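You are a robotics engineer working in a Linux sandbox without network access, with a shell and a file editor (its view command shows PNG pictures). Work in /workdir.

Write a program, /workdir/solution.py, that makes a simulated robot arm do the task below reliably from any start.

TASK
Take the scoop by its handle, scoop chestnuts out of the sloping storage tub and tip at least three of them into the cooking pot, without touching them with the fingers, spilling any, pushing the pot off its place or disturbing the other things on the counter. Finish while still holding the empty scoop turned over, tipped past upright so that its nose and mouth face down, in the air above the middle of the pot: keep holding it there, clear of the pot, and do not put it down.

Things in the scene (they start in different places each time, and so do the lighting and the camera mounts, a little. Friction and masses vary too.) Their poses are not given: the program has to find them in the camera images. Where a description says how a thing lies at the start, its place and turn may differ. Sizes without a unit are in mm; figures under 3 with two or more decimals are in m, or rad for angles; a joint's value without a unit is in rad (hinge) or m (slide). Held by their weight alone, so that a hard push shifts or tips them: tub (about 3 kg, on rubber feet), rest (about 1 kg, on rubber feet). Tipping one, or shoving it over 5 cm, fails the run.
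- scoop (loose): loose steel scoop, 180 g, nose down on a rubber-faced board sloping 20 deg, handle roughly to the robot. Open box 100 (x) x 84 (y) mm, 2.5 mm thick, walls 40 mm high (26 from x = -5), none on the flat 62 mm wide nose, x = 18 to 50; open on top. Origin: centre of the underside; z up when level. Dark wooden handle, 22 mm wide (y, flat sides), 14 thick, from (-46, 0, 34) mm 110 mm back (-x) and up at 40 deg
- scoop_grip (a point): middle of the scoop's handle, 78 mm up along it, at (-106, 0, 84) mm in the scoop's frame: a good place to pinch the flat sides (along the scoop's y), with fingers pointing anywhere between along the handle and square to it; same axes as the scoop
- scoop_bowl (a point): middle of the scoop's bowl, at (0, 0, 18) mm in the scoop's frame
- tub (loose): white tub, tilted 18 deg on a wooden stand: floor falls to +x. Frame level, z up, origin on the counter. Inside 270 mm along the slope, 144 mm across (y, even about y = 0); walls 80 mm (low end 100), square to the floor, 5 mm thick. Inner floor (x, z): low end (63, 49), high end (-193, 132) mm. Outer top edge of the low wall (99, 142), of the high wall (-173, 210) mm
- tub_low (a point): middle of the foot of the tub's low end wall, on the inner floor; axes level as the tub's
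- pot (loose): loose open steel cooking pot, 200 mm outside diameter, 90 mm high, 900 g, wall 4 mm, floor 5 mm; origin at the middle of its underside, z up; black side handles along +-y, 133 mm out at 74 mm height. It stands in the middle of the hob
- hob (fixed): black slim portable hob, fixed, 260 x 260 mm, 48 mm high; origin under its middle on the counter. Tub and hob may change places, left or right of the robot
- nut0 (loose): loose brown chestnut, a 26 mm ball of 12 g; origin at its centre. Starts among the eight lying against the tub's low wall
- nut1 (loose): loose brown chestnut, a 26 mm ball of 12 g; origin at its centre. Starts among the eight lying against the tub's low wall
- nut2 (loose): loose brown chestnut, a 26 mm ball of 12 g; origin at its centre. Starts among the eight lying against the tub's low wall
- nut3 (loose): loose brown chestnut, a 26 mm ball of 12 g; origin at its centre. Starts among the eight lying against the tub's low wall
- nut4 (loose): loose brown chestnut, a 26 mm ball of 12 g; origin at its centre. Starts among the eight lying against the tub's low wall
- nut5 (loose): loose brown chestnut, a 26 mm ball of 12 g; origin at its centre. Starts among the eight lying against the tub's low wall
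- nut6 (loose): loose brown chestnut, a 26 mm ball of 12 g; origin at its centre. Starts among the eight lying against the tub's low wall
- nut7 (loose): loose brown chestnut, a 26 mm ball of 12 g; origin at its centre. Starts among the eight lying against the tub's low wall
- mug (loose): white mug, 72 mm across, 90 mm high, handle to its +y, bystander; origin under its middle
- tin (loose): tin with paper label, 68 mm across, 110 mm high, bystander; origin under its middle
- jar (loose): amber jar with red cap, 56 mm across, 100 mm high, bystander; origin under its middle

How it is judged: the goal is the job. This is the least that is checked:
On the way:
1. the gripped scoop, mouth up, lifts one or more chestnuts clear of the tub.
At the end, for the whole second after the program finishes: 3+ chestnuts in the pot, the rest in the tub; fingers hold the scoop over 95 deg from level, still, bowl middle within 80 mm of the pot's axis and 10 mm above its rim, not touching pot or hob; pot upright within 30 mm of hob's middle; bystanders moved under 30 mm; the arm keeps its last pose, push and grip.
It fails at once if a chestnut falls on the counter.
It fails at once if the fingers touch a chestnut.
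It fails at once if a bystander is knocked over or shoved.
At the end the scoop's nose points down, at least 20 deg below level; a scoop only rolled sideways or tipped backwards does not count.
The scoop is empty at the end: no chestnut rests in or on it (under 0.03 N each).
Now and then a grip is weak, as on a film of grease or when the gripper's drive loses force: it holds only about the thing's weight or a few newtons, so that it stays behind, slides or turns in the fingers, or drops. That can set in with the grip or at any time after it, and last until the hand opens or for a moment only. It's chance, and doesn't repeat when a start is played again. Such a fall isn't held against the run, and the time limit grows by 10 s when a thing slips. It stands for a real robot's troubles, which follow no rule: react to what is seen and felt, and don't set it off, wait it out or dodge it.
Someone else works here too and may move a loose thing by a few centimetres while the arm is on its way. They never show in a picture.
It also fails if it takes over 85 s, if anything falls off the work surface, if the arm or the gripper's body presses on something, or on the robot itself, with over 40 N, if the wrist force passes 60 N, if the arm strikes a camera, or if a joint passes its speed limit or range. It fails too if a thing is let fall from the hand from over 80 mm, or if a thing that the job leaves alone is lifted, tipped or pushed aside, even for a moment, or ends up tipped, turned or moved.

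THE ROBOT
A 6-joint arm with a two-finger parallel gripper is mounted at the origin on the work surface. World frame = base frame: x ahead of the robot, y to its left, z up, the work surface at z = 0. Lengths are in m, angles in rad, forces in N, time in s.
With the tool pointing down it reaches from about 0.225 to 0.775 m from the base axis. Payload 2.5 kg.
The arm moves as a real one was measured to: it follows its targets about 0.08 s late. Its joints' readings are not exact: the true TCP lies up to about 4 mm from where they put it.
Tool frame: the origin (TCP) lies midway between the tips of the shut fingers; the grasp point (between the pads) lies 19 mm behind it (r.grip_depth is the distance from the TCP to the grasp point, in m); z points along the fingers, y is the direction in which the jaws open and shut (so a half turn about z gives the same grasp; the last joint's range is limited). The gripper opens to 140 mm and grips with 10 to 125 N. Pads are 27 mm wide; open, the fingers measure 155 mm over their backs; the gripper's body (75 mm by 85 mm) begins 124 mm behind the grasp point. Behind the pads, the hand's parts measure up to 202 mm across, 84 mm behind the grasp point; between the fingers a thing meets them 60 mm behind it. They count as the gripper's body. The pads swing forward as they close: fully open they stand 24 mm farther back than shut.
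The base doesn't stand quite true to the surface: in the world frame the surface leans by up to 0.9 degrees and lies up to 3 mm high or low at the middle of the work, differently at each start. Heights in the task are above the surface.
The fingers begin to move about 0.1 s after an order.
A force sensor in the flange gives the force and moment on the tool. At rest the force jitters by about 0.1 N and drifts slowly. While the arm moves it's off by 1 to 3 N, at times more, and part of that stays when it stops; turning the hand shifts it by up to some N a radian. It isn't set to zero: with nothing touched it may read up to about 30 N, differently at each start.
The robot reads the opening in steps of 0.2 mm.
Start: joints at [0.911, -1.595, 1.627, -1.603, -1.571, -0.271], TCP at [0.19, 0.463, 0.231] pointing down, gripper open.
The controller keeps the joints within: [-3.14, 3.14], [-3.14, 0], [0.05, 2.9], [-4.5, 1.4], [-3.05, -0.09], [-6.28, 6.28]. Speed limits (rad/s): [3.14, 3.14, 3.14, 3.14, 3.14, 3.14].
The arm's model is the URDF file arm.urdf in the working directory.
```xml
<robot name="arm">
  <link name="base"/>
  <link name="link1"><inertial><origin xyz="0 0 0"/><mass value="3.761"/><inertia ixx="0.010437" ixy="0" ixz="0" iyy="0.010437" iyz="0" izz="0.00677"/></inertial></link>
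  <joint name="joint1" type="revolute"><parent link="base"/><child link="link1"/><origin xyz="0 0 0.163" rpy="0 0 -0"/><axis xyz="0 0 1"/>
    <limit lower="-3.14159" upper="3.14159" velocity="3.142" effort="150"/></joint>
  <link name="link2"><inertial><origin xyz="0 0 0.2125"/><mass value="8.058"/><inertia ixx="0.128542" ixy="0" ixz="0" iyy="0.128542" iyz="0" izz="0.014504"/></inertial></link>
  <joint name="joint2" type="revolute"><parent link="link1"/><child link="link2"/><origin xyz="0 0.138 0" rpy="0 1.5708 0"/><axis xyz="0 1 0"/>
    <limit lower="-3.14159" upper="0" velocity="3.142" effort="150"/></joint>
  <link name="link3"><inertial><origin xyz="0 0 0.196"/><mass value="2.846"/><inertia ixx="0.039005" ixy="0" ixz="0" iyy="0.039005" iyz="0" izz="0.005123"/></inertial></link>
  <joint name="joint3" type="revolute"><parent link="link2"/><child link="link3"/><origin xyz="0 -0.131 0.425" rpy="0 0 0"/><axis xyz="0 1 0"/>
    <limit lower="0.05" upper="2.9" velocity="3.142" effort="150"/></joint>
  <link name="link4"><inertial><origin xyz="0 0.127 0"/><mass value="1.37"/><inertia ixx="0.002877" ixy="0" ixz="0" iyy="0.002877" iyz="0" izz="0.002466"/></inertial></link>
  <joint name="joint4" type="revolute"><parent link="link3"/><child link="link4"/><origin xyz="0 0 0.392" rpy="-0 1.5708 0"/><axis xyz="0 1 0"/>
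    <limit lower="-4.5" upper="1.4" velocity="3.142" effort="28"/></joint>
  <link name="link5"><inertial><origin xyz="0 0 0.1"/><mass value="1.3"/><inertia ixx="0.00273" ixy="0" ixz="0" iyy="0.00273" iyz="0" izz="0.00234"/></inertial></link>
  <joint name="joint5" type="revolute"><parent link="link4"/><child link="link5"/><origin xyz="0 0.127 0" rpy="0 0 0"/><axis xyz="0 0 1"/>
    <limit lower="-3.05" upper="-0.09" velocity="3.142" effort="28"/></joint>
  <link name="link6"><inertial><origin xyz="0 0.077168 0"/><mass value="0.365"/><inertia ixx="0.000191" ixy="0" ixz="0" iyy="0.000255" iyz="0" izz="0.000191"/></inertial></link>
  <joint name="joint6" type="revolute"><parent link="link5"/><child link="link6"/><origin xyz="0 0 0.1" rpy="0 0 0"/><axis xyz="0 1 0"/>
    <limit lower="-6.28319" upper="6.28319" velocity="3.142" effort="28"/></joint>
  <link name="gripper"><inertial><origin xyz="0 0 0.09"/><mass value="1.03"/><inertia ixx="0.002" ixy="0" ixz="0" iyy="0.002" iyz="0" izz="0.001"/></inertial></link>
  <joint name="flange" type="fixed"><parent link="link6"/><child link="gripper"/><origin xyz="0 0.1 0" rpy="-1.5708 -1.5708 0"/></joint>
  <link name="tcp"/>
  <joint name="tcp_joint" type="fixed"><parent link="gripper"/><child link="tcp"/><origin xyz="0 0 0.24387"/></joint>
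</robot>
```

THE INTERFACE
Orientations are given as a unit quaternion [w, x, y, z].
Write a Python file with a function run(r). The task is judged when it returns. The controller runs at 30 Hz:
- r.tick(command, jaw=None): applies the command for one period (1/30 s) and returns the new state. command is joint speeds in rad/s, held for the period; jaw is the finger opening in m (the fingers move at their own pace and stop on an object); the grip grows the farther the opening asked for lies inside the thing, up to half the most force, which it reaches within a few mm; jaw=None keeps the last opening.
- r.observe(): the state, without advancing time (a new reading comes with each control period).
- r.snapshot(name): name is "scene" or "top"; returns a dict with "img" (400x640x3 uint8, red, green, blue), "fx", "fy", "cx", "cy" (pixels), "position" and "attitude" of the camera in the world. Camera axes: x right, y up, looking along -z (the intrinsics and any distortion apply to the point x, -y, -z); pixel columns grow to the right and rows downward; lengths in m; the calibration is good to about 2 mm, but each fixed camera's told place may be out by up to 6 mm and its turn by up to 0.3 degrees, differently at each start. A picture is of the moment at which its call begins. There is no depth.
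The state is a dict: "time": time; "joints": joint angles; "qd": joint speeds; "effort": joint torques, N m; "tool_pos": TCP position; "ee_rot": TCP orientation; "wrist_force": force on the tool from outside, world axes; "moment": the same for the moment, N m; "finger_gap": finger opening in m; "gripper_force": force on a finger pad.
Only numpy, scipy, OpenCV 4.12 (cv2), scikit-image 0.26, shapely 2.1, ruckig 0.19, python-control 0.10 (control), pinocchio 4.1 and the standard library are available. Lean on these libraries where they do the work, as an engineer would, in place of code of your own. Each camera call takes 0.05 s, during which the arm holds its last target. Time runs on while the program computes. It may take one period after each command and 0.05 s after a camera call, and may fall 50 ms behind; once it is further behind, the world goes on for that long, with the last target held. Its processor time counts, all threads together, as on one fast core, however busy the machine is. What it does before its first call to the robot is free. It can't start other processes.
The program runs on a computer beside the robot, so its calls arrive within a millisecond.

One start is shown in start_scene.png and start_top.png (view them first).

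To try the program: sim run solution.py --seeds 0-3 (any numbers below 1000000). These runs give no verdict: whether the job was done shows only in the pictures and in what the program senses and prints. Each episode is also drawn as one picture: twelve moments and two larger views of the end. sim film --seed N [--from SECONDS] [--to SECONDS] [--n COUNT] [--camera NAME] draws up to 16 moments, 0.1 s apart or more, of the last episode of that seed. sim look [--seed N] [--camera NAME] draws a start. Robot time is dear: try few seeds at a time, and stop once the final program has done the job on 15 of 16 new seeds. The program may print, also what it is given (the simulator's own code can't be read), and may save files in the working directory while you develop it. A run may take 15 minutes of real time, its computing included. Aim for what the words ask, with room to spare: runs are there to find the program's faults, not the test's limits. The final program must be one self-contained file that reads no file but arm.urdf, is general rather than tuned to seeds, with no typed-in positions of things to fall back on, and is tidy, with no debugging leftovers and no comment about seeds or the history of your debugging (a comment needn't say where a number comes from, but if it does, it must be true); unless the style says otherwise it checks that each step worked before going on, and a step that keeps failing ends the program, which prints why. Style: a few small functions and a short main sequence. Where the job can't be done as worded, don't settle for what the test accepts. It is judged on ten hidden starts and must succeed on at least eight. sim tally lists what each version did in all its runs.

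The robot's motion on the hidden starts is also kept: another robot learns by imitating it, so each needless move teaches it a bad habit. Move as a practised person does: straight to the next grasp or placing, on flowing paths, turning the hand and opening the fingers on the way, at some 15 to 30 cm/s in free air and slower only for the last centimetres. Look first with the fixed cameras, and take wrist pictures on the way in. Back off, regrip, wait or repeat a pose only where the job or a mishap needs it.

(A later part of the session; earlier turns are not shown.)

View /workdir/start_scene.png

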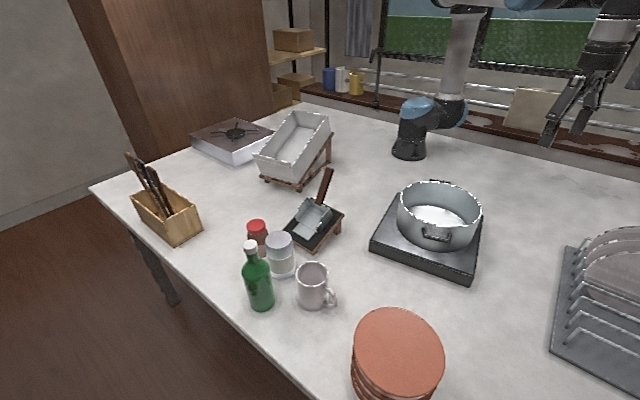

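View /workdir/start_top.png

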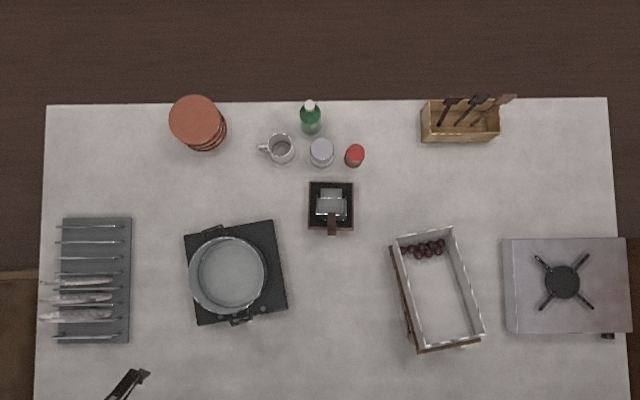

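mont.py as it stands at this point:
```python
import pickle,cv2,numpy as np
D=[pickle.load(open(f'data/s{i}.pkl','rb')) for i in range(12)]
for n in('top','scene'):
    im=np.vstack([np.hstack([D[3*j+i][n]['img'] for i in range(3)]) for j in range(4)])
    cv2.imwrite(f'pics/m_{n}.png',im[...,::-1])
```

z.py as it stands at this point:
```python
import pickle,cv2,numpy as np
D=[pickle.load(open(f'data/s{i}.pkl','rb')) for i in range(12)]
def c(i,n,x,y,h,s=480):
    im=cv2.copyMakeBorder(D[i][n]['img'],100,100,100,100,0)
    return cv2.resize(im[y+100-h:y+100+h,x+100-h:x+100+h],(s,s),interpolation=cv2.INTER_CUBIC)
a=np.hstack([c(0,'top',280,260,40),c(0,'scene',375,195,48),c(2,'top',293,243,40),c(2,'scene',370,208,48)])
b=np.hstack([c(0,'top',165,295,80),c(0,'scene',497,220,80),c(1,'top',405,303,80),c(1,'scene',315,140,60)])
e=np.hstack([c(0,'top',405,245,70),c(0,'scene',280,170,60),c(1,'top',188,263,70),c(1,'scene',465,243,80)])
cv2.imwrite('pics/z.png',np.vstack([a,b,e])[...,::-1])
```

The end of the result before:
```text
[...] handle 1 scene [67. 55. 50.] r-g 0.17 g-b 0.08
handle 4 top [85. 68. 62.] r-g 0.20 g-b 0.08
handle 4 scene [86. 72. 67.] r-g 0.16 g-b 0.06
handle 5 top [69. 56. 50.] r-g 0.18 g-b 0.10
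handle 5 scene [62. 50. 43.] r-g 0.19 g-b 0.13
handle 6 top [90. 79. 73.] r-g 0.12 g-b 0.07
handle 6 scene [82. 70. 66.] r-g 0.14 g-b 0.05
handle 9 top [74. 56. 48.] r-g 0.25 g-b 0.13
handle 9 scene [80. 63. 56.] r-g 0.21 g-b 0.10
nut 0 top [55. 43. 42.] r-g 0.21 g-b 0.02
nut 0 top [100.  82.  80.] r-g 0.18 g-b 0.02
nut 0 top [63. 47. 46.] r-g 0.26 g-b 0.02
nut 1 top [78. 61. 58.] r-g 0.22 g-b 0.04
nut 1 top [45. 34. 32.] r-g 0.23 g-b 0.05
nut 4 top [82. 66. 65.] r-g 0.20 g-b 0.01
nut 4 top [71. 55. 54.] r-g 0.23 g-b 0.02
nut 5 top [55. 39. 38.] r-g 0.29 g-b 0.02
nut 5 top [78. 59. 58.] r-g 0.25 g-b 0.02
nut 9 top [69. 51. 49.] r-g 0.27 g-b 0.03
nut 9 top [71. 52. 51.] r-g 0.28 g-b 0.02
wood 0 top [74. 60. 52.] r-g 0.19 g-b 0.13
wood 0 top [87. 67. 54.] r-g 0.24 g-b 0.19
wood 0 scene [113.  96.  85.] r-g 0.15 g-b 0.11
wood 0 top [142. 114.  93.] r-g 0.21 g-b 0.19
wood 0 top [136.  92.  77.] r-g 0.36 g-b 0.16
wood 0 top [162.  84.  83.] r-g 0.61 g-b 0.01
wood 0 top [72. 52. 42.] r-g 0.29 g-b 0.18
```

```bash
cd /workdir; cat > vis.py <<'E'
import cv2
import numpy as np
from numpy import radians as rad
from scipy.spatial.transform import Rotation

cv2.setNumThreads(1)
RNG = np.random.default_rng(0)
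SLOPE = rad(18)
REST_SLOPE = rad(20)
RIM = 0.138


def frame(position=(0, 0, 0), yaw=0.0, pitch=0.0):
    """A 4x4 pose; a positive pitch points its x axis down."""
    pose = np.eye(4)
    pose[:3, :3] = Rotation.from_euler("ZY", [yaw, pitch]).as_matrix()
    pose[:3, 3] = position
    return pose


def apply(pose, points):
    return np.asarray(points) @ np.swapaxes(pose[..., :3, :3], -1, -2) + pose[..., None, :3, 3]


def heading(pose):
    return np.arctan2(-pose[0, 1], pose[1, 1])


def pitch_of(pose):
    return np.arctan2(-pose[2, 0], pose[2, 2])


FLOOR = frame((0.063, 0, 0.049), pitch=SLOPE)
HANDLE = frame((-0.046, 0, 0.034), pitch=rad(40))


class Shape:
    """Points along a thing's edges, points that look brown, and the boxes that may hide them."""

    def __init__(self, lines, boxes=(), brown=np.zeros((0, 3)), step=0.006):
        points, tangents = [], []
        for line in lines:
            for a, b in zip(line, line[1:]):
                length = np.linalg.norm(b - a)
                n = max(1, round(length / step))
                points += [a + (b - a) * (i + 0.5) / n for i in range(n)]
                tangents += [(b - a) / length] * n
        self.points, self.tangents = np.array(points), np.array(tangents)
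        self.boxes, self.brown = boxes, brown

    def visible(self, eye):
        seen = np.ones(len(self.points), bool)
        for pose, low, high in self.boxes:
            ends = apply(np.linalg.inv(pose), np.vstack([self.points, eye])) * 1000
            ray = ends[-1] - ends[:-1] + 1e-9
            t = (np.array([np.add(low, 0.5), np.subtract(high, 0.5)])[:, None] - ends[:-1]) / ray
            enter, leave = t.min(0).max(1), t.max(0).min(1)
            seen &= (enter > leave) | (enter < 0)
        return self.points[seen], self.tangents[seen]


def mirrored(pose, *lines):
    """Polylines given in mm in a frame, together with their mirror images about y = 0."""
    return [apply(pose, np.array(line) * (0.001, side, 0.001)) for line in lines for side in (0.001, -0.001)]


SCOOP = Shape(
    mirrored(frame(), [(50, 0, 1), (50, 31, 1), (18, 31, 1)],
             [(18, 41, 10), (18, 41, 26), (-5, 41, 26), (-5, 41, 40), (-49, 41, 40), (-49, 0, 40)],
             [(-50, 42, 40), (-50, 42, 10), (18, 42, 10)])
    + mirrored(HANDLE, [(-5, 11, 7), (-110, 11, 7), (-110, 0, 7)], [(-5, 11, -7), (-110, 11, -7), (-110, 0, -7)]),
    [(HANDLE, (-110, -11, -7), (0, 11, 7)), (frame(), (-50, -42, 0), (-47.5, 42, 40)),
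     (frame(), (-50, -42, 0), (18, 42, 2.5)),
     (frame(), (-50, 39.5, 0), (18, 42, 26)), (frame(), (-50, -42, 0), (18, -39.5, 26))],
    apply(HANDLE, [(x, y, 0) for x in np.linspace(-0.106, -0.012, 12) for y in (-0.007, 0.007)]))
TUB = Shape(
    mirrored(FLOOR, [(2.5, 0, 100), (2.5, 76, 100)], [(0, 74.5, 80), (-272.5, 74.5, 80), (-272.5, 0, 80)],
             [(5, 77, 100), (5, 77, -5)], [(-275, 77, 80), (-275, 77, -5)],
             [(5, 0, -5), (5, 77, -5), (-275, 77, -5), (-275, 0, -5)], [(-50, 72, 0), (-270, 72, 0), (-270, 0, 0)]),
    [(FLOOR, (0, -77, -5), (5, 77, 100)), (FLOOR, (-275, -77, -5), (-270, 77, 80)),
     (FLOOR, (-275, 72, -5), (5, 77, 80)), (FLOOR, (-275, -77, -5), (5, -72, 80)),
     (FLOOR, (-275, -77, -5), (5, 77, 0))], step=0.014)
POT = Shape([np.array([(0.099 * np.cos(a), 0.099 * np.sin(a), RIM) for a in np.linspace(0, 2 * np.pi, 49)])], step=1)


class View:
    """One camera picture, as maps of edge direction and of colour."""

    def __init__(self, shot):
        self.eye = np.array(shot["position"], float)
        axes = Rotation.from_quat(shot["attitude"], scalar_first=True).as_matrix() * (1, -1, -1)
        self.lens = np.array([[shot["fx"], 0, shot["cx"]], [0, shot["fy"], shot["cy"]], [0, 0, 1]]) @ axes.T
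        red, green, blue = cv2.split(cv2.log(cv2.GaussianBlur(shot["img"].astype(np.float32) + 8, (0, 0), 0.7)))
        gx, gy = (cv2.Scharr(green, -1, i, 1 - i, scale=1 / 32) for i in (1, 0))
        strength = cv2.magnitude(gx, gy) + 1e-6
        gain = 1 / (strength * (strength + 0.05))
        self.brown = np.clip((red - green - 0.06) / 0.08, 0, 1) * np.clip((4.75 - green) / 0.25, 0, 1)
        self.nuts = (red - green - 2.5 * (green - blue) > 0.04) & (red - green > 0.13) & (red < 4.8)
        sharp = cv2.merge([(gy * gy - gx * gx) * gain, -2 * gx * gy * gain, self.brown])
        self.maps = [cv2.GaussianBlur(sharp, (0, 0), 2.2), cv2.GaussianBlur(sharp, (0, 0), 0.7)]

    def pixels(self, points):
        seen = (points - self.eye) @ self.lens.T
        return (seen[..., :2] / seen[..., 2:]).astype(np.float32)

    def on_level(self, pixel, height):
        ray = np.linalg.solve(self.lens, [*pixel, 1])
        return self.eye + ray * (height - self.eye[2]) / ray[2]

    def match(self, shape, poses, level):
        """How well the picture shows the shape at each of some poses, which are all turned much like the first."""
        points, tangents = shape.visible(apply(np.linalg.inv(poses[0]), self.eye))
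        along = self.pixels(apply(poses[0], points + 0.003 * tangents)) - self.pixels(apply(poses[0], points))
        angle, length = 2 * np.arctan2(along[:, 1], along[:, 0]), np.linalg.norm(along, axis=1)
        wanted = np.column_stack([np.cos(angle), np.sin(angle), 0 * angle]) * (length / length.sum())[:, None]
        wanted = np.vstack([wanted] + [(0, 0, 0.25 / len(shape.brown)) for _ in shape.brown])
        found = cv2.remap(self.maps[level], self.pixels(apply(poses, np.vstack([points, shape.brown]))), None,
                          cv2.INTER_LINEAR)
        return found.reshape(len(poses), -1) @ wanted.ravel().astype(np.float32)


def fit(views, shape, pose, shift, turn, rounds=9, pivot=(0, 0, 0), count=160):
    """Cross-entropy search around a pose; shift is the spread along world axes, turn about the shape's own."""
    mean, cover = np.zeros(6), np.diag(np.r_[shift, rad(turn)] ** 2)
    for i in range(rounds):
        tries = RNG.multivariate_normal(mean, cover, count, check_valid="ignore")
        tries[0] = mean
        poses = np.tile(pose, (count, 1, 1))
        poses[:, :3, :3] = pose[:3, :3] @ Rotation.from_rotvec(tries[:, 3:]).as_matrix()
        poses[:, :3, 3] += tries[:, :3] + (pose[:3, :3] - poses[:, :3, :3]) @ pivot
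        scores = np.mean([view.match(shape, poses, int(i > 3)) for view in views], axis=0)
        best = tries[np.argsort(-scores)[:14]]
        cover = 0.25 * cover + 0.75 * (best - mean).T @ (best - mean) / len(best)
        mean = best[:7].mean(0)
    return poses[scores.argmax()], scores.max()


def search(views, shape, spots, turns, shift, turn):
    """Best fit of a shape that has one of the given turns and lies near one of the given spots."""
    starts = []
    for pose in turns:
        poses = np.tile(pose, (len(spots), 1, 1))
        poses[:, :3, 3] += spots
        scores = sum(view.match(shape, poses, 0) for view in views)
        starts.append((scores.max(), poses[scores.argmax()]))
    starts.sort(key=lambda start: -start[0])
    return max((fit(views, shape, pose, shift, turn) for _, pose in starts[:2]), key=lambda found: found[1])


def spots_of(view, mask, height, step):
    rows, columns = np.nonzero(mask[::step, ::step])
    rays = np.column_stack([columns * step, rows * step, np.ones(len(rows))]) @ np.linalg.inv(view.lens).T
    spots = view.eye + rays * ((height - view.eye[2]) / rays[:, 2:])
    return spots[(np.hypot(spots[:, 0], spots[:, 1]) < 0.8) & (spots[:, 0] > 0.15)]
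E
cat > tv.py <<'E'
import pickle,time,sys
from vis import *
def draw(img,v,shape,pose,h,s=320):
    p,_=shape.visible(apply(np.linalg.inv(pose),v.eye)); px=v.pixels(apply(pose,p))
    c=np.round((px.min(0)+px.max(0))/2).astype(int); im=cv2.copyMakeBorder(img,200,200,200,200,0)
    o=cv2.resize(im[c[1]+200-h:c[1]+200+h,c[0]+200-h:c[0]+200+h],(s,s),interpolation=cv2.INTER_CUBIC)
    for u in (px-(c-h)+.5)*s/(2*h)-.5: cv2.circle(o,tuple(int(round(x)) for x in u),1,(0,255,0),-1)
    return o
def st(p,s): return '%s y%.1f p%.1f s%.2f'%(np.round(p[:3,3]*1000,1),np.degrees(heading(p)),np.degrees(pitch_of(p)),s)
if __name__=='__main__':
  rows=[]
  for i in range(12):
    d=pickle.load(open(f'data/s{i}.pkl','rb')); t=[time.process_time()]
    V=[View(d['top']),View(d['scene'])]; t.append(time.process_time())
    grid=spots_of(V[0],np.ones((400,640)),RIM,4)
    pot,ps=search(V,POT,grid,[frame((0,0,-RIM))],(.006,.006,0),(0,0,0)); t.append(time.process_time())
    nuts=spots_of(V[0],cv2.erode(V[0].nuts.astype(np.uint8),np.ones((3,3))),.065,3)
    tub,ts=search(V,TUB,nuts,[frame(yaw=y)@frame((-.05,0,-.065)) for y in rad(np.arange(-48,49,4))],(.006,.006,0),(0,0,2)); t.append(time.process_time())
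    dd=[]
    for sh,p,tu in((POT,pot,0),(TUB,tub,.5)):
        a,b=[fit([v],sh,p,(.004,.004,0),(0,0,tu))[0] for v in V]; dd.append(a[:3,3]-b[:3,3])
    print(i,'disagree',np.round(np.array(dd)[:,:2]*1000,1).tolist(),'yaw %.2f'%np.degrees(heading(a)-heading(b)),len(nuts))
    m=np.mean(dd,0); V[0].eye-=.4*m; V[1].eye+=.6*m
    tub,ts=fit(V,TUB,tub,(.003,.003,.003),(0,0,.5)); t.append(time.process_time())
    br=spots_of(V[0],V[0].brown>.7,.14,3)
    sc,ss=search(V,SCOOP,br,[frame(yaw=y,pitch=REST_SLOPE)@frame((.09,0,-.07)) for y in rad(np.arange(-60,61,8))],(.005,.005,.008),(0,0,4)); t.append(time.process_time())
    print('  pot',st(pot,ps),'tub',st(tub,ts),'scoop',st(sc,ss),len(br),np.round(np.diff(t),2))
    rows.append(np.hstack([draw(d[n]['img'],v,sh,p,h) for sh,p,h in((SCOOP,sc,42),(TUB,tub,80),(POT,pot,60)) for n,v in zip(('top','scene'),V)]))
  cv2.imwrite('pics/z.png',np.vstack(rows[:6])[...,::-1]);cv2.imwrite('pics/z2.png',np.vstack(rows[6:])[...,::-1])
E
OMP_NUM_THREADS=1 python tv.py
```

View /workdir/pics/z.png

```text
0 disagree [[5.7, 3.0], [9.0, 2.6]] yaw -0.74 35
  pot [ 566.1 -220.5   -0. ] y-0.0 p-0.0 s0.49 tub [474.  387.7   1.7] y-16.2 p0.0 s0.47 scoop [523.3 117.9  48.2] y24.8 p19.9 s0.69 317 [0.04 0.05 0.05 0.04 0.1 ]
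1 disagree [[-8.6, 3.4], [-11.6, 2.9]] yaw -0.34 25
  pot [507.3 360.3   0. ] y-0.0 p-0.0 s0.50 tub [ 473.3 -206.2   -1.3] y15.8 p-0.0 s0.60 scoop [587.6  81.2  45.8] y-6.8 p20.0 s0.70 237 [0.03 0.03 0.05 0.04 0.08]
2 disagree [[0.6, -6.9], [4.7, -1.0]] yaw -0.64 42
  pot [ 564.9 -224.1   -0. ] y-0.0 p-0.0 s0.52 tub [473.7 364.3   0.6] y-10.6 p-0.0 s0.44 scoop [563.7 114.   48.2] y-25.8 p20.0 s0.72 324 [0.01 0.03 0.05 0.04 0.1 ]
3 disagree [[-7.0, -7.1], [-15.1, -6.5]] yaw -0.98 34
  pot [523.6 318.2  -0. ] y-0.0 p-0.0 s0.42 tub [ 495.  -166.4   -5.7] y15.8 p-0.0 s0.47 scoop [520.1  29.9  43.6] y10.7 p20.0 s0.75 262 [0.01 0.03 0.05 0.04 0.09]
4 disagree [[11.8, 22.0], [10.7, -1.4]] yaw -0.94 44
  pot [ 544.2 -331.    -0. ] y-0.0 p-0.0 s0.37 tub [474.9 325.2  -4.3] y-14.3 p0.0 s0.42 scoop [486.7  91.1  45.7] y33.5 p20.0 s0.69 286 [0.01 0.03 0.05 0.04 0.09]
5 disagree [[7.7, 1.7], [-3.0, 1.3]] yaw -0.18 37
  pot [481.  391.9  -0. ] y-0.0 p-0.0 s0.54 tub [ 628.8 -177.9   -4.4] y-7.8 p-0.0 s0.47 scoop [575.3  77.6  46.1] y8.4 p20.0 s0.76 277 [0.01 0.03 0.05 0.04 0.09]
6 disagree [[-3.0, 0.7], [3.4, 0.6]] yaw -1.67 29
  pot [ 614.7 -310.     0. ] y-0.0 p-0.0 s0.46 tub [481.  292.    1.4] y-3.7 p-0.0 s0.45 scoop [669.2  34.1  48.9] y0.9 p20.0 s0.61 203 [0.01 0.03 0.05 0.04 0.07]
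7 disagree [[1.8, 0.1], [-4.1, -7.0]] yaw 0.66 43
  pot [571.1 221.1  -0. ] y-0.0 p-0.0 s0.53 tub [ 448.2 -340.3   -3.8] y-9.8 p-0.0 s0.41 scoop [602.5 -45.8  45.1] y31.2 p20.0 s0.68 282 [0.01 0.03 0.05 0.04 0.09]
8 disagree [[15.2, 16.6], [-9.5, -1.5]] yaw -0.59 24
  pot [ 592.8 -340.6    0. ] y-0.0 p-0.0 s0.27 tub [457.4 353.3 -11.4] y9.3 p-0.0 s0.45 scoop [553.2 -55.   36.7] y-34.1 p20.0 s0.67 292 [0.01 0.03 0.05 0.04 0.09]
9 disagree [[6.4, 1.5], [6.6, 2.4]] yaw -0.36 43
  pot [ 593.5 -333.5    0. ] y-0.0 p-0.0 s0.48 tub [458.4 237.4   0.5] y13.7 p-0.0 s0.46 scoop [533.6 -75.3  46. ] y-0.6 p19.9 s0.76 272 [0.01 0.03 0.05 0.04 0.09]
10 disagree [[-4.5, -0.0], [-3.4, -4.9]] yaw -1.68 23
  pot [ 551.1 -293.5   -0. ] y-0.0 p-0.0 s0.51 tub [ 5.024e+02  2.239e+02 -2.000e-01] y-11.0 p-0.0 s0.43 scoop [542.8 -40.1  47.7] y-21.0 p20.0 s0.59 142 [0.01 0.03 0.05 0.04 0.07]
11 disagree [[-2.1, -0.5], [-12.0, -0.1]] yaw -0.79 29
  pot [ 427.7 -277.8   -0. ] y-0.0 p-0.0 s0.48 tub [402.1 230.4  -1.2] y-16.1 p-0.0 s0.44 scoop [626.7 -91.6  45.5] y-19.3 p20.0 s0.59 286 [0.01 0.03 0.05 0.04 0.09]
```

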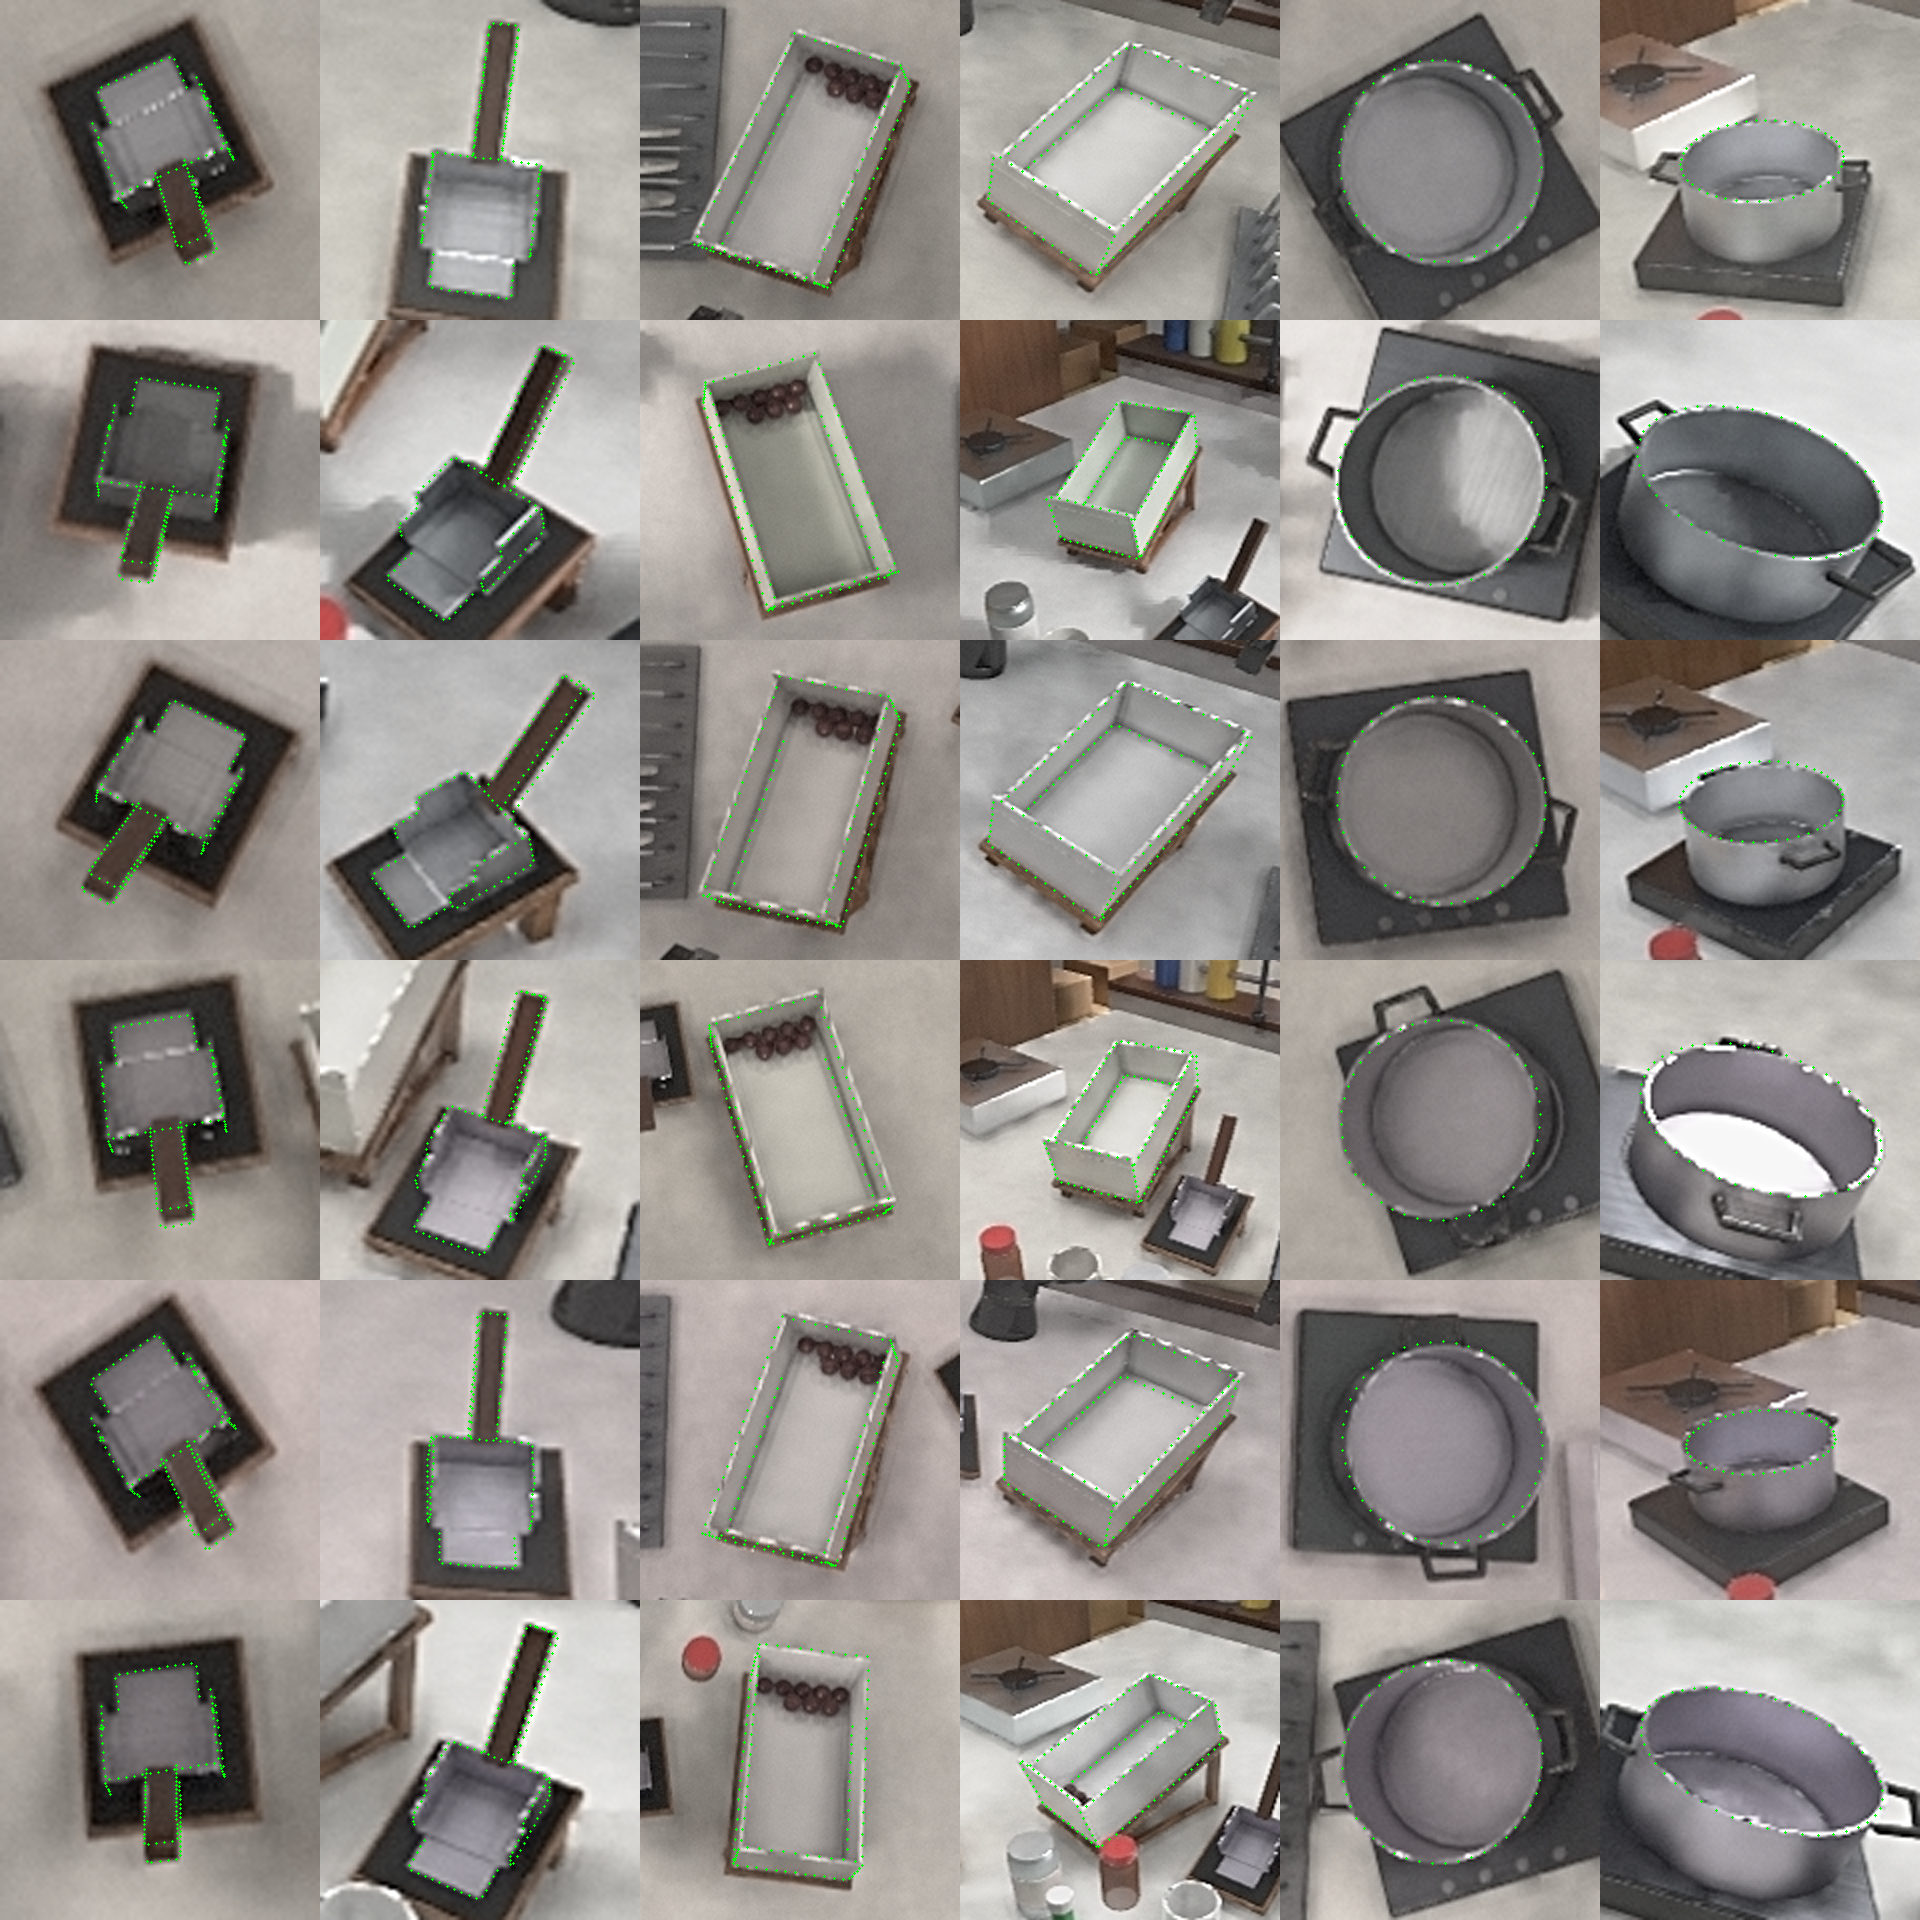

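```bash
cd /workdir; python - <<'E'
s=open('vis.py').read()
a=s.index("        self.boxes, self.brown = boxes, brown"); b=s.index("def mirrored")
s=s[:a]+'''        self.to_boxes = np.linalg.inv([pose for pose, _, _ in boxes])
        self.corners = np.array([[np.add(low, 0.5), np.subtract(high, 0.5)] for _, low, high in boxes]) / 1000
        self.brown = brown

    def visible(self, eye):
        """The edge points, with their tangents, that no box hides from an eye in the shape's frame."""
        starts = apply(self.to_boxes, self.points)
        rays = apply(self.to_boxes, [eye]) - starts
        a, b = ((self.corners[:, None, i] - starts) / rays for i in (0, 1))
        enter, leave = np.minimum(a, b).max(2), np.maximum(a, b).min(2)
        seen = ((enter > leave) | (enter < 0)).all(0)
        return self.points[seen], self.tangents[seen]


'''+s[b:]
a=s.index("POT = Shape"); b=s.index("class View")
s=s[:a]+'''POT = Shape(
    [np.array([(radius * np.cos(a), radius * np.sin(a), z) for a in np.linspace(0, 2 * np.pi, 41)])
     for radius, z in ((0.099, RIM), (0.095, 0.053), (0.1, 0.048))],
    [(frame(yaw=a), (96, -20, 48), (98, 20, 138)) for a in np.arange(16) * np.pi / 8], step=1)


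'''+s[b:]
s=s.replace("apply(np.linalg.inv(poses[0]), self.eye))","apply(np.linalg.inv(poses[0]), self.eye)[0])")
open('vis.py','w').write(s)
s=open('tv.py').read()
s=s.replace("v.eye)); px","v.eye)[0]); px")
a=s.index("    grid=spots"); b=s.index("    rows.append")
s=s[:a]+'''    br=spots_of(V[0],V[0].brown>.7,.143,3)
    sc,ss=search(V,SCOOP,br,[frame(yaw=y,pitch=REST_SLOPE)@frame((.09,0,-.07)) for y in rad(np.arange(-60,61,8))],(.005,.005,.005),(0,0,4))
    z=sc[2,3]; sc[2,3]=.046
    a,b=[fit([v],SCOOP,sc,(.005,.005,0),(0,0,1))[0] for v in V]; m=a[:3,3]-b[:3,3]; V[0].eye-=.4*m; V[1].eye+=.6*m
    print(i,'z %.1f'%(z*1000),'m',np.round(m*1000,1),'dyaw %.1f'%np.degrees(heading(a)-heading(b)),end=' ')
    sc,ss=fit(V,SCOOP,sc,(.003,.003,.002),(0,0,1))
    grid=spots_of(V[0],np.ones((400,640)),RIM,4)
    pot,ps=search(V,POT,grid,[frame((0,0,-RIM))],(.006,.006,0.002),(0,0,0)); t.append(time.process_time())
    nuts=spots_of(V[0],cv2.erode(V[0].nuts.astype(np.uint8),np.ones((3,3))),.065,3)
    tub,ts=search(V,TUB,nuts,[frame(yaw=y)@frame((-.05,0,-.065)) for y in rad(np.arange(-48,49,4))],(.006,.006,0.003),(0,0,2)); t.append(time.process_time())
    dd=[]
    for sh,p,tu in((POT,pot,0),(TUB,tub,.5)):
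        a,b=[fit([v],sh,p,(.004,.004,0),(0,0,tu))[0] for v in V]; dd.append(a[:3,3]-b[:3,3])
    print('disagree',np.round(np.array(dd)[:,:2]*1000,1).tolist(),'yaw %.2f'%np.degrees(heading(a)-heading(b)),len(nuts))
    print('  pot',st(pot,ps),'tub',st(tub,ts),'scoop',st(sc,ss),len(br),np.round(np.diff(t),2))
'''+s[b:]
open('tv.py','w').write(s.replace("import *","import *\nnp.set_printoptions(suppress=True)"))
E
OMP_NUM_THREADS=1 python tv.py
cat > tk.py <<'E'
import pinocchio as pin
from vis import *
np.set_printoptions(suppress=True,precision=2,linewidth=200)
M=pin.buildModelFromUrdf('arm.urdf');Dd=M.createData();F=M.getFrameId('tcp')
def ik(T,q):
    for _ in range(30):
        J=pin.computeFrameJacobian(M,Dd,q,F); pin.framesForwardKinematics(M,Dd,q)
        e=pin.log6(Dd.oMf[F].actInv(pin.SE3(T))).vector
        if np.linalg.norm(e)<1e-5: return q
        q=q+J.T@np.linalg.solve(J@J.T+1e-5*np.eye(6),e)
    raise ValueError
q0=np.array([0.911,-1.595,1.627,-1.603,-1.571,-0.271]); pin.framesForwardKinematics(M,Dd,q0); print(Dd.oMf[F])
X=np.eye(4);X[:3,:3]=[[0,0,1],[0,-1,0],[1,0,0]]; X[0,3]=.019
for a in (50,60,70):
  G=frame((-.106,0,.084),pitch=rad(a))@X
  def go(q,A,B):
    Q=[]
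    for s in np.linspace(0,1,40):
        v=np.array(A)*(1-s)+np.array(B)*s; q=ik(frame(v[:3],rad(v[3]),rad(v[4]))@G,q); Q.append(q)
    return np.array(Q)
  pin.framesForwardKinematics(M,Dd,q0); S=Dd.oMf[F].homogeneous@np.linalg.inv(G)
  R=[.55,0,.2,0,20]; qr=go(q0,[*S[:3,3],np.degrees(heading(S)),np.degrees(pitch_of(S))],R)[-1]
  print('a',a)
  for t in [(.40,.23,-16),(.40,.2,15),(.42,-.17,-15),(.45,-.34,20),(.47,.39,-20)]:
    try: print(' tub',t,go(qr,R,[t[0],t[1],.09,t[2],-12])[-1],go(qr,R,[t[0]-.07,t[1],.11,t[2],24])[-1])
    except ValueError: print(' tub',t,'fail')
  for p in [(.43,-.28),(.61,-.33),(.57,.22),(.5,.39),(.62,.33)]:
    az=np.degrees(np.arctan2(p[1],p[0]))
    for h in (-100,-80,-60,-40,40,60,80,100):
        try:
            A=[*p,.18,az+h,-12]; Q=go(qr,R,A); Q2=go(Q[-1],A,[*p,.2,az+h,105]); print(' pot',p,h,Q[-1],Q2[-1])
        except ValueError: pass
E
python tk.py
```

```text
0 z 53.3 m [7.7 5.2 0. ] dyaw -0.4 disagree [[-0.5, 0.9], [1.1, -2.8]] yaw -0.76 35
  pot [ 565.  -223.8    1.1] y-0.0 p-0.0 s0.49 tub [473.9 388.6   0.4] y-16.0 p-0.0 s0.47 scoop [522.4 117.8  47.2] y24.7 p19.9 s0.70 321 [0.02 0.21 0.05]
1 z 43.0 m [-10.9   1.9   0. ] dyaw -1.6 disagree [[6.9, 4.1], [-0.0, 1.8]] yaw -0.45 25
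  pot [505.3 361.6  -3.4] y-0.0 p-0.0 s0.51 tub [ 473.7 -205.7   -0.8] y15.8 p-0.0 s0.60 scoop [588.3  81.1  47. ] y-6.8 p20.0 s0.69 255 [0.02 0.19 0.05]
2 z 47.2 m [ 3.9 -1.6  0. ] dyaw -0.4 disagree [[0.7, -1.4], [1.9, 0.9]] yaw -0.61 42
  pot [ 563.1 -225.7   -1.8] y-0.0 p-0.0 s0.53 tub [473.  365.3  -0.6] y-10.5 p-0.0 s0.46 scoop [562.5 113.7  45.7] y-25.9 p20.0 s0.72 329 [0.01 0.19 0.05]
3 z 34.7 m [-11.1  -9.9   0. ] dyaw 0.1 disagree [[3.2, 2.3], [-0.1, 5.7]] yaw -0.66 34
  pot [524.2 319.8   1.3] y-0.0 p-0.0 s0.48 tub [ 495.5 -165.9   -4.7] y15.5 p-0.0 s0.47 scoop [522.   30.6  45.7] y10.7 p20.0 s0.77 278 [0.01 0.18 0.05]
4 z 54.8 m [13.4  6.   0. ] dyaw -0.8 disagree [[-10.3, 6.2], [0.2, -6.9]] yaw -1.08 44
  pot [ 539.  -329.6    9.9] y-0.0 p-0.0 s0.43 tub [477.  324.5  -1.7] y-14.3 p-0.0 s0.45 scoop [486.4  91.   45.9] y33.9 p20.0 s0.72 291 [0.01 0.18 0.05]
5 z 48.1 m [-0.7  2.8  0. ] dyaw -0.4 disagree [[5.4, -3.2], [0.2, 0.8]] yaw 0.20 37
  pot [482.  392.3   2.1] y-0.0 p-0.0 s0.45 tub [ 629.1 -177.    -3.2] y-7.5 p-0.0 s0.48 scoop [574.5  77.7  46.2] y8.1 p20.0 s0.78 284 [0.01 0.18 0.05]
6 z 49.1 m [0.7 3.3 0. ] dyaw -0.3 disagree [[-2.0, -1.8], [-0.6, -4.1]] yaw -2.01 29
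  pot [ 615.5 -313.5   -1.5] y-0.0 p-0.0 s0.44 tub [481.1 294.5   2.1] y-3.9 p-0.0 s0.45 scoop [668.4  33.4  46.1] y0.7 p20.0 s0.62 208 [0.01 0.17 0.05]
7 z 43.4 m [ 0.3 -6.2  0. ] dyaw -0.1 disagree [[0.3, 2.6], [-0.4, 3.2]] yaw 0.93 43
  pot [568.8 221.    0.3] y-0.0 p-0.0 s0.53 tub [ 447.8 -340.7   -3.1] y-10.2 p-0.0 s0.40 scoop [603.  -45.4  45.5] y31.5 p20.0 s0.70 290 [0.01 0.19 0.05]
8 z 42.6 m [-6.2 -2.3  0. ] dyaw -0.4 disagree [[1.1, 3.7], [2.6, 4.5]] yaw -1.68 24
  pot [ 607.3 -364.9    3.2] y-0.0 p-0.0 s0.41 tub [460.6 354.8  -4.8] y9.4 p-0.0 s0.46 scoop [558.1 -51.5  46. ] y-34.1 p20.0 s0.68 297 [0.01 0.19 0.04]
9 z 48.6 m [7.6 1.5 0. ] dyaw -0.0 disagree [[0.3, 1.8], [-2.8, 0.5]] yaw -0.19 43
  pot [ 594.7 -337.2    1. ] y-0.0 p-0.0 s0.49 tub [459.9 237.8   1.2] y13.6 p-0.0 s0.45 scoop [533.7 -75.2  45.8] y-0.6 p19.9 s0.76 271 [0.01 0.18 0.05]
10 z 45.2 m [-1.7 -0.9  0. ] dyaw -0.6 disagree [[-0.3, 0.0], [1.7, -3.6]] yaw -1.11 23
  pot [ 552.1 -293.8    1.3] y-0.0 p-0.0 s0.49 tub [501.1 224.6  -2.2] y-11.2 p0.0 s0.43 scoop [541.8 -40.7  46.2] y-21.0 p20.0 s0.59 145 [0.01 0.17 0.04]
11 z 43.8 m [-10.2   1.8   0. ] dyaw -0.0 disagree [[1.5, -0.1], [-0.4, -1.1]] yaw -0.76 29
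  pot [ 430.4 -279.3    3.9] y-0.0 p-0.0 s0.48 tub [402.2 230.5  -1.2] y-16.1 p-0.0 s0.46 scoop [625.1 -92.5  46.2] y-17.1 p19.9 s0.59 296 [0.01 0.19 0.05]
  R =
   0.379071    0.925367 0.000284664
   0.925367   -0.379071  2.8886e-05
0.000134638 0.000252469          -1
  p =  0.18937   0.4626 0.231482

a 50
 tub (0.4, 0.23, -16) [ 1.05 -1.76  2.49 -2.59 -2.44  1.19] [ 0.56 -2.03  2.09 -1.81 -1.78  0.82]
 tub (0.4, 0.2, 15) fail
 tub (0.42, -0.17, -15) fail
 tub (0.45, -0.34, 20) [-1.65 -1.5   2.01 -1.58 -0.77 -2.21] [-1.32 -1.69  1.79 -1.64 -1.29 -1.68]
 tub (0.47, 0.39, -20) [ 1.1  -1.32  1.98 -2.39 -2.47  1.37] [ 0.78 -1.56  1.7  -1.84 -1.82  1.11]
 pot (0.43, -0.28) -100 [-0.2  -1.08  1.18 -1.09 -2.31  2.35] [-1.53 -1.24  1.4  -0.75 -0.87  0.4 ]
 pot (0.43, -0.28) -80 [-0.12 -1.35  1.62 -1.49 -2.43  2.02] [-1.37 -0.94  0.94 -0.52 -1.03  0.29]
 pot (0.43, -0.28) -60 [-0.08 -1.62  2.02 -2.01 -2.48  1.52] [-1.2  -0.51  0.15 -0.12 -1.19  0.19]
 pot (0.43, -0.28) 60 [-1.66 -1.63  1.86 -1.21 -0.84 -2.37] [-0.29 -0.6   0.35 -0.32 -2.25 -0.38]
 pot (0.43, -0.28) 80 [-1.5  -1.32  1.5  -1.03 -0.96 -2.56] [-0.17 -0.98  1.04 -0.76 -2.43 -0.57]
 pot (0.43, -0.28) 100 [-1.34 -1.04  1.09 -0.82 -1.09 -2.72] [-0.07 -1.29  1.54 -1.21 -2.6  -0.89]
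 pot (0.61, -0.33) -100 [-0.2  -0.45  0.08 -0.67 -2.35  2.26] [-1.25 -0.88  0.88 -0.7  -0.71  0.58]
 pot (0.57, 0.22) -100 [ 0.7  -0.84  0.81 -0.99 -2.33  2.3 ] [-0.47 -1.06  1.16 -0.74 -0.77  0.5 ]
 pot (0.57, 0.22) -80 [ 0.76 -1.17  1.39 -1.52 -2.45  1.92] [-0.33 -0.63  0.4  -0.32 -0.95  0.34]
 pot (0.57, 0.22) 80 [-0.43 -1.14  1.27 -1.05 -0.88 -2.44] [ 0.73 -0.72  0.59 -0.62 -2.47 -0.62]
 pot (0.57, 0.22) 100 [-0.31 -0.79  0.68 -0.69 -1.02 -2.65] [ 0.8  -1.12  1.32 -1.28 -2.64 -1.01]
 pot (0.5, 0.39) -100 [ 0.98 -0.77  0.69 -0.94 -2.34  2.29] [-0.15 -1.02  1.09 -0.74 -0.75  0.52]
 pot (0.5, 0.39) 80 [-0.11 -1.09  1.2  -1.05 -0.86 -2.41] [ 1.01 -0.62  0.42 -0.55 -2.48 -0.63]
 pot (0.5, 0.39) 100 [ 0.   -0.71  0.53 -0.64 -1.01 -2.63] [ 1.08 -1.07  1.26 -1.28 -2.65 -1.04]
a 60
 tub (0.4, 0.23, -16) [ 0.93 -1.87  2.43 -2.44 -2.25  1.1 ] [ 0.43 -1.98  2.   -1.67 -1.64  0.71]
 tub (0.4, 0.2, 15) [-0.56 -3.18  2.67 -1.61 -1.06 -0.67] [ 0.16 -2.14  2.08 -1.62 -1.56 -0.1 ]
 tub (0.42, -0.17, -15) fail
 tub (0.45, -0.34, 20) [-1.58 -1.56  2.   -1.71 -0.89 -2.03] [-1.2  -1.66  1.75 -1.66 -1.47 -1.55]
 tub (0.47, 0.39, -20) [ 1.02 -1.38  1.94 -2.3  -2.29  1.31] [ 0.68 -1.53  1.63 -1.73 -1.66  1.03]
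 pot (0.43, -0.28) -100 [-0.25 -1.17  1.25 -1.25 -2.2   2.2 ] [-1.56 -1.15  1.38 -0.59 -0.84  0.24]
 pot (0.43, -0.28) -80 [-0.18 -1.42  1.63 -1.59 -2.28  1.86] [-1.38 -0.84  0.89 -0.36 -1.    0.17]
 pot (0.43, -0.28) 80 [-1.45 -1.4   1.53 -1.17 -1.03 -2.42] [-0.15 -0.87  0.96 -0.53 -2.49 -0.36]
 pot (0.43, -0.28) 100 [-1.31 -1.15  1.17 -0.98 -1.15 -2.61] [-0.04 -1.2   1.49 -0.95 -2.7  -0.6 ]
 pot (0.61, -0.33) -100 [-0.24 -0.65  0.4  -0.97 -2.23  2.12] [-1.27 -0.79  0.81 -0.47 -0.65  0.36]
 pot (0.61, -0.33) 100 [-1.08 -0.52  0.1  -0.6  -1.06 -2.47] [-0.09 -0.88  1.03 -1.01 -2.79 -0.82]
 pot (0.57, 0.22) -100 [ 0.65 -0.94  0.91 -1.16 -2.22  2.15] [-0.49 -0.97  1.12 -0.55 -0.72  0.31]
 pot (0.57, 0.22) -80 [ 0.7  -1.22  1.39 -1.6  -2.29  1.78] [-0.35 -0.47  0.2  -0.06 -0.92  0.21]
 pot (0.57, 0.22) 80 [-0.38 -1.21  1.3  -1.2  -0.98 -2.29] [ 0.75 -0.58  0.42 -0.32 -2.54 -0.4 ]
 pot (0.57, 0.22) 100 [-0.27 -0.91  0.81 -0.89 -1.09 -2.53] [ 0.83 -1.04  1.27 -1.   -2.76 -0.72]
 pot (0.5, 0.39) -100 [ 0.94 -0.87  0.8  -1.12 -2.22  2.14] [-0.17 -0.93  1.04 -0.53 -0.7   0.32]
 pot (0.5, 0.39) 80 [-0.07 -1.16  1.23 -1.2  -0.97 -2.26] [ 1.03 -0.37  0.02 -0.13 -2.55 -0.41]
 pot (0.5, 0.39) 100 [ 0.04 -0.83  0.69 -0.85 -1.08 -2.51] [ 1.11 -0.99  1.21 -1.   -2.77 -0.75]
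 pot (0.62, 0.33) -100 [ 0.74 -0.6   0.3  -0.92 -2.23  2.12] [-0.27 -0.76  0.77 -0.46 -0.64  0.37]
a 70
 tub (0.4, 0.23, -16) [ 0.79 -1.92  2.36 -2.29 -2.05  1.  ] [ 0.33 -1.9   1.92 -1.53 -1.53  0.61]
 tub (0.4, 0.2, 15) [-0.09 -2.64  2.62 -2.08 -1.39 -0.3 ] [ 0.18 -1.98  1.96 -1.48 -1.58 -0.08]
 tub (0.42, -0.17, -15) [-1.54 -2.71  2.54 -1.57 -1.04 -1.23] [-0.87 -1.98  1.96 -1.5  -1.61 -0.6 ]
 tub (0.45, -0.34, 20) [-1.48 -1.59  1.97 -1.8  -1.03 -1.87] [-1.08 -1.61  1.69 -1.64 -1.64 -1.43]
 tub (0.47, 0.39, -20) [ 0.94 -1.43  1.89 -2.21 -2.1   1.24] [ 0.59 -1.49  1.56 -1.6  -1.51  0.94]
 pot (0.43, -0.28) -100 [-0.32 -1.26  1.32 -1.38 -2.07  2.07] [-1.57 -1.05  1.37 -0.44 -0.82  0.08]
 pot (0.43, -0.28) -80 [-0.27 -1.47  1.63 -1.65 -2.12  1.73] [-1.39 -0.74  0.85 -0.21 -0.99  0.06]
 pot (0.43, -0.28) 80 [-1.38 -1.47  1.56 -1.31 -1.13 -2.28] [-0.14 -0.76  0.87 -0.27 -2.52 -0.12]
 pot (0.43, -0.28) 100 [-1.26 -1.24  1.26 -1.15 -1.22 -2.51] [-0.03 -1.07  1.41 -0.57 -2.76 -0.22]
 pot (0.61, -0.33) -100 [-0.29 -0.77  0.56 -1.14 -2.09  2.01] [-1.28 -0.67  0.73 -0.2  -0.61  0.12]
 pot (0.61, -0.33) 100 [-1.03 -0.73  0.45 -0.9  -1.16 -2.37] [-0.07 -0.73  0.85 -0.45 -2.88 -0.33]
 pot (0.57, 0.22) -100 [ 0.59 -1.02  0.99 -1.3  -2.08  2.03] [-0.5  -0.87  1.08 -0.34 -0.7   0.1 ]
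 pot (0.57, 0.22) 100 [-0.23 -1.01  0.92 -1.07 -1.18 -2.43] [ 0.84 -0.91  1.15 -0.53 -2.83 -0.27]
 pot (0.5, 0.39) -100 [ 0.88 -0.96  0.89 -1.27 -2.08  2.02] [-0.18 -0.82  0.99 -0.31 -0.67  0.11]
 pot (0.5, 0.39) 100 [ 0.08 -0.94  0.82 -1.04 -1.17 -2.41] [ 1.12 -0.86  1.07 -0.51 -2.84 -0.29]
 pot (0.62, 0.33) -100 [ 0.69 -0.73  0.49 -1.11 -2.09  2.  ] [-0.28 -0.65  0.68 -0.18 -0.6   0.13]
 pot (0.62, 0.33) 100 [-0.04 -0.68  0.36 -0.86 -1.16 -2.36] [ 0.91 -0.71  0.81 -0.44 -2.88 -0.34]
```

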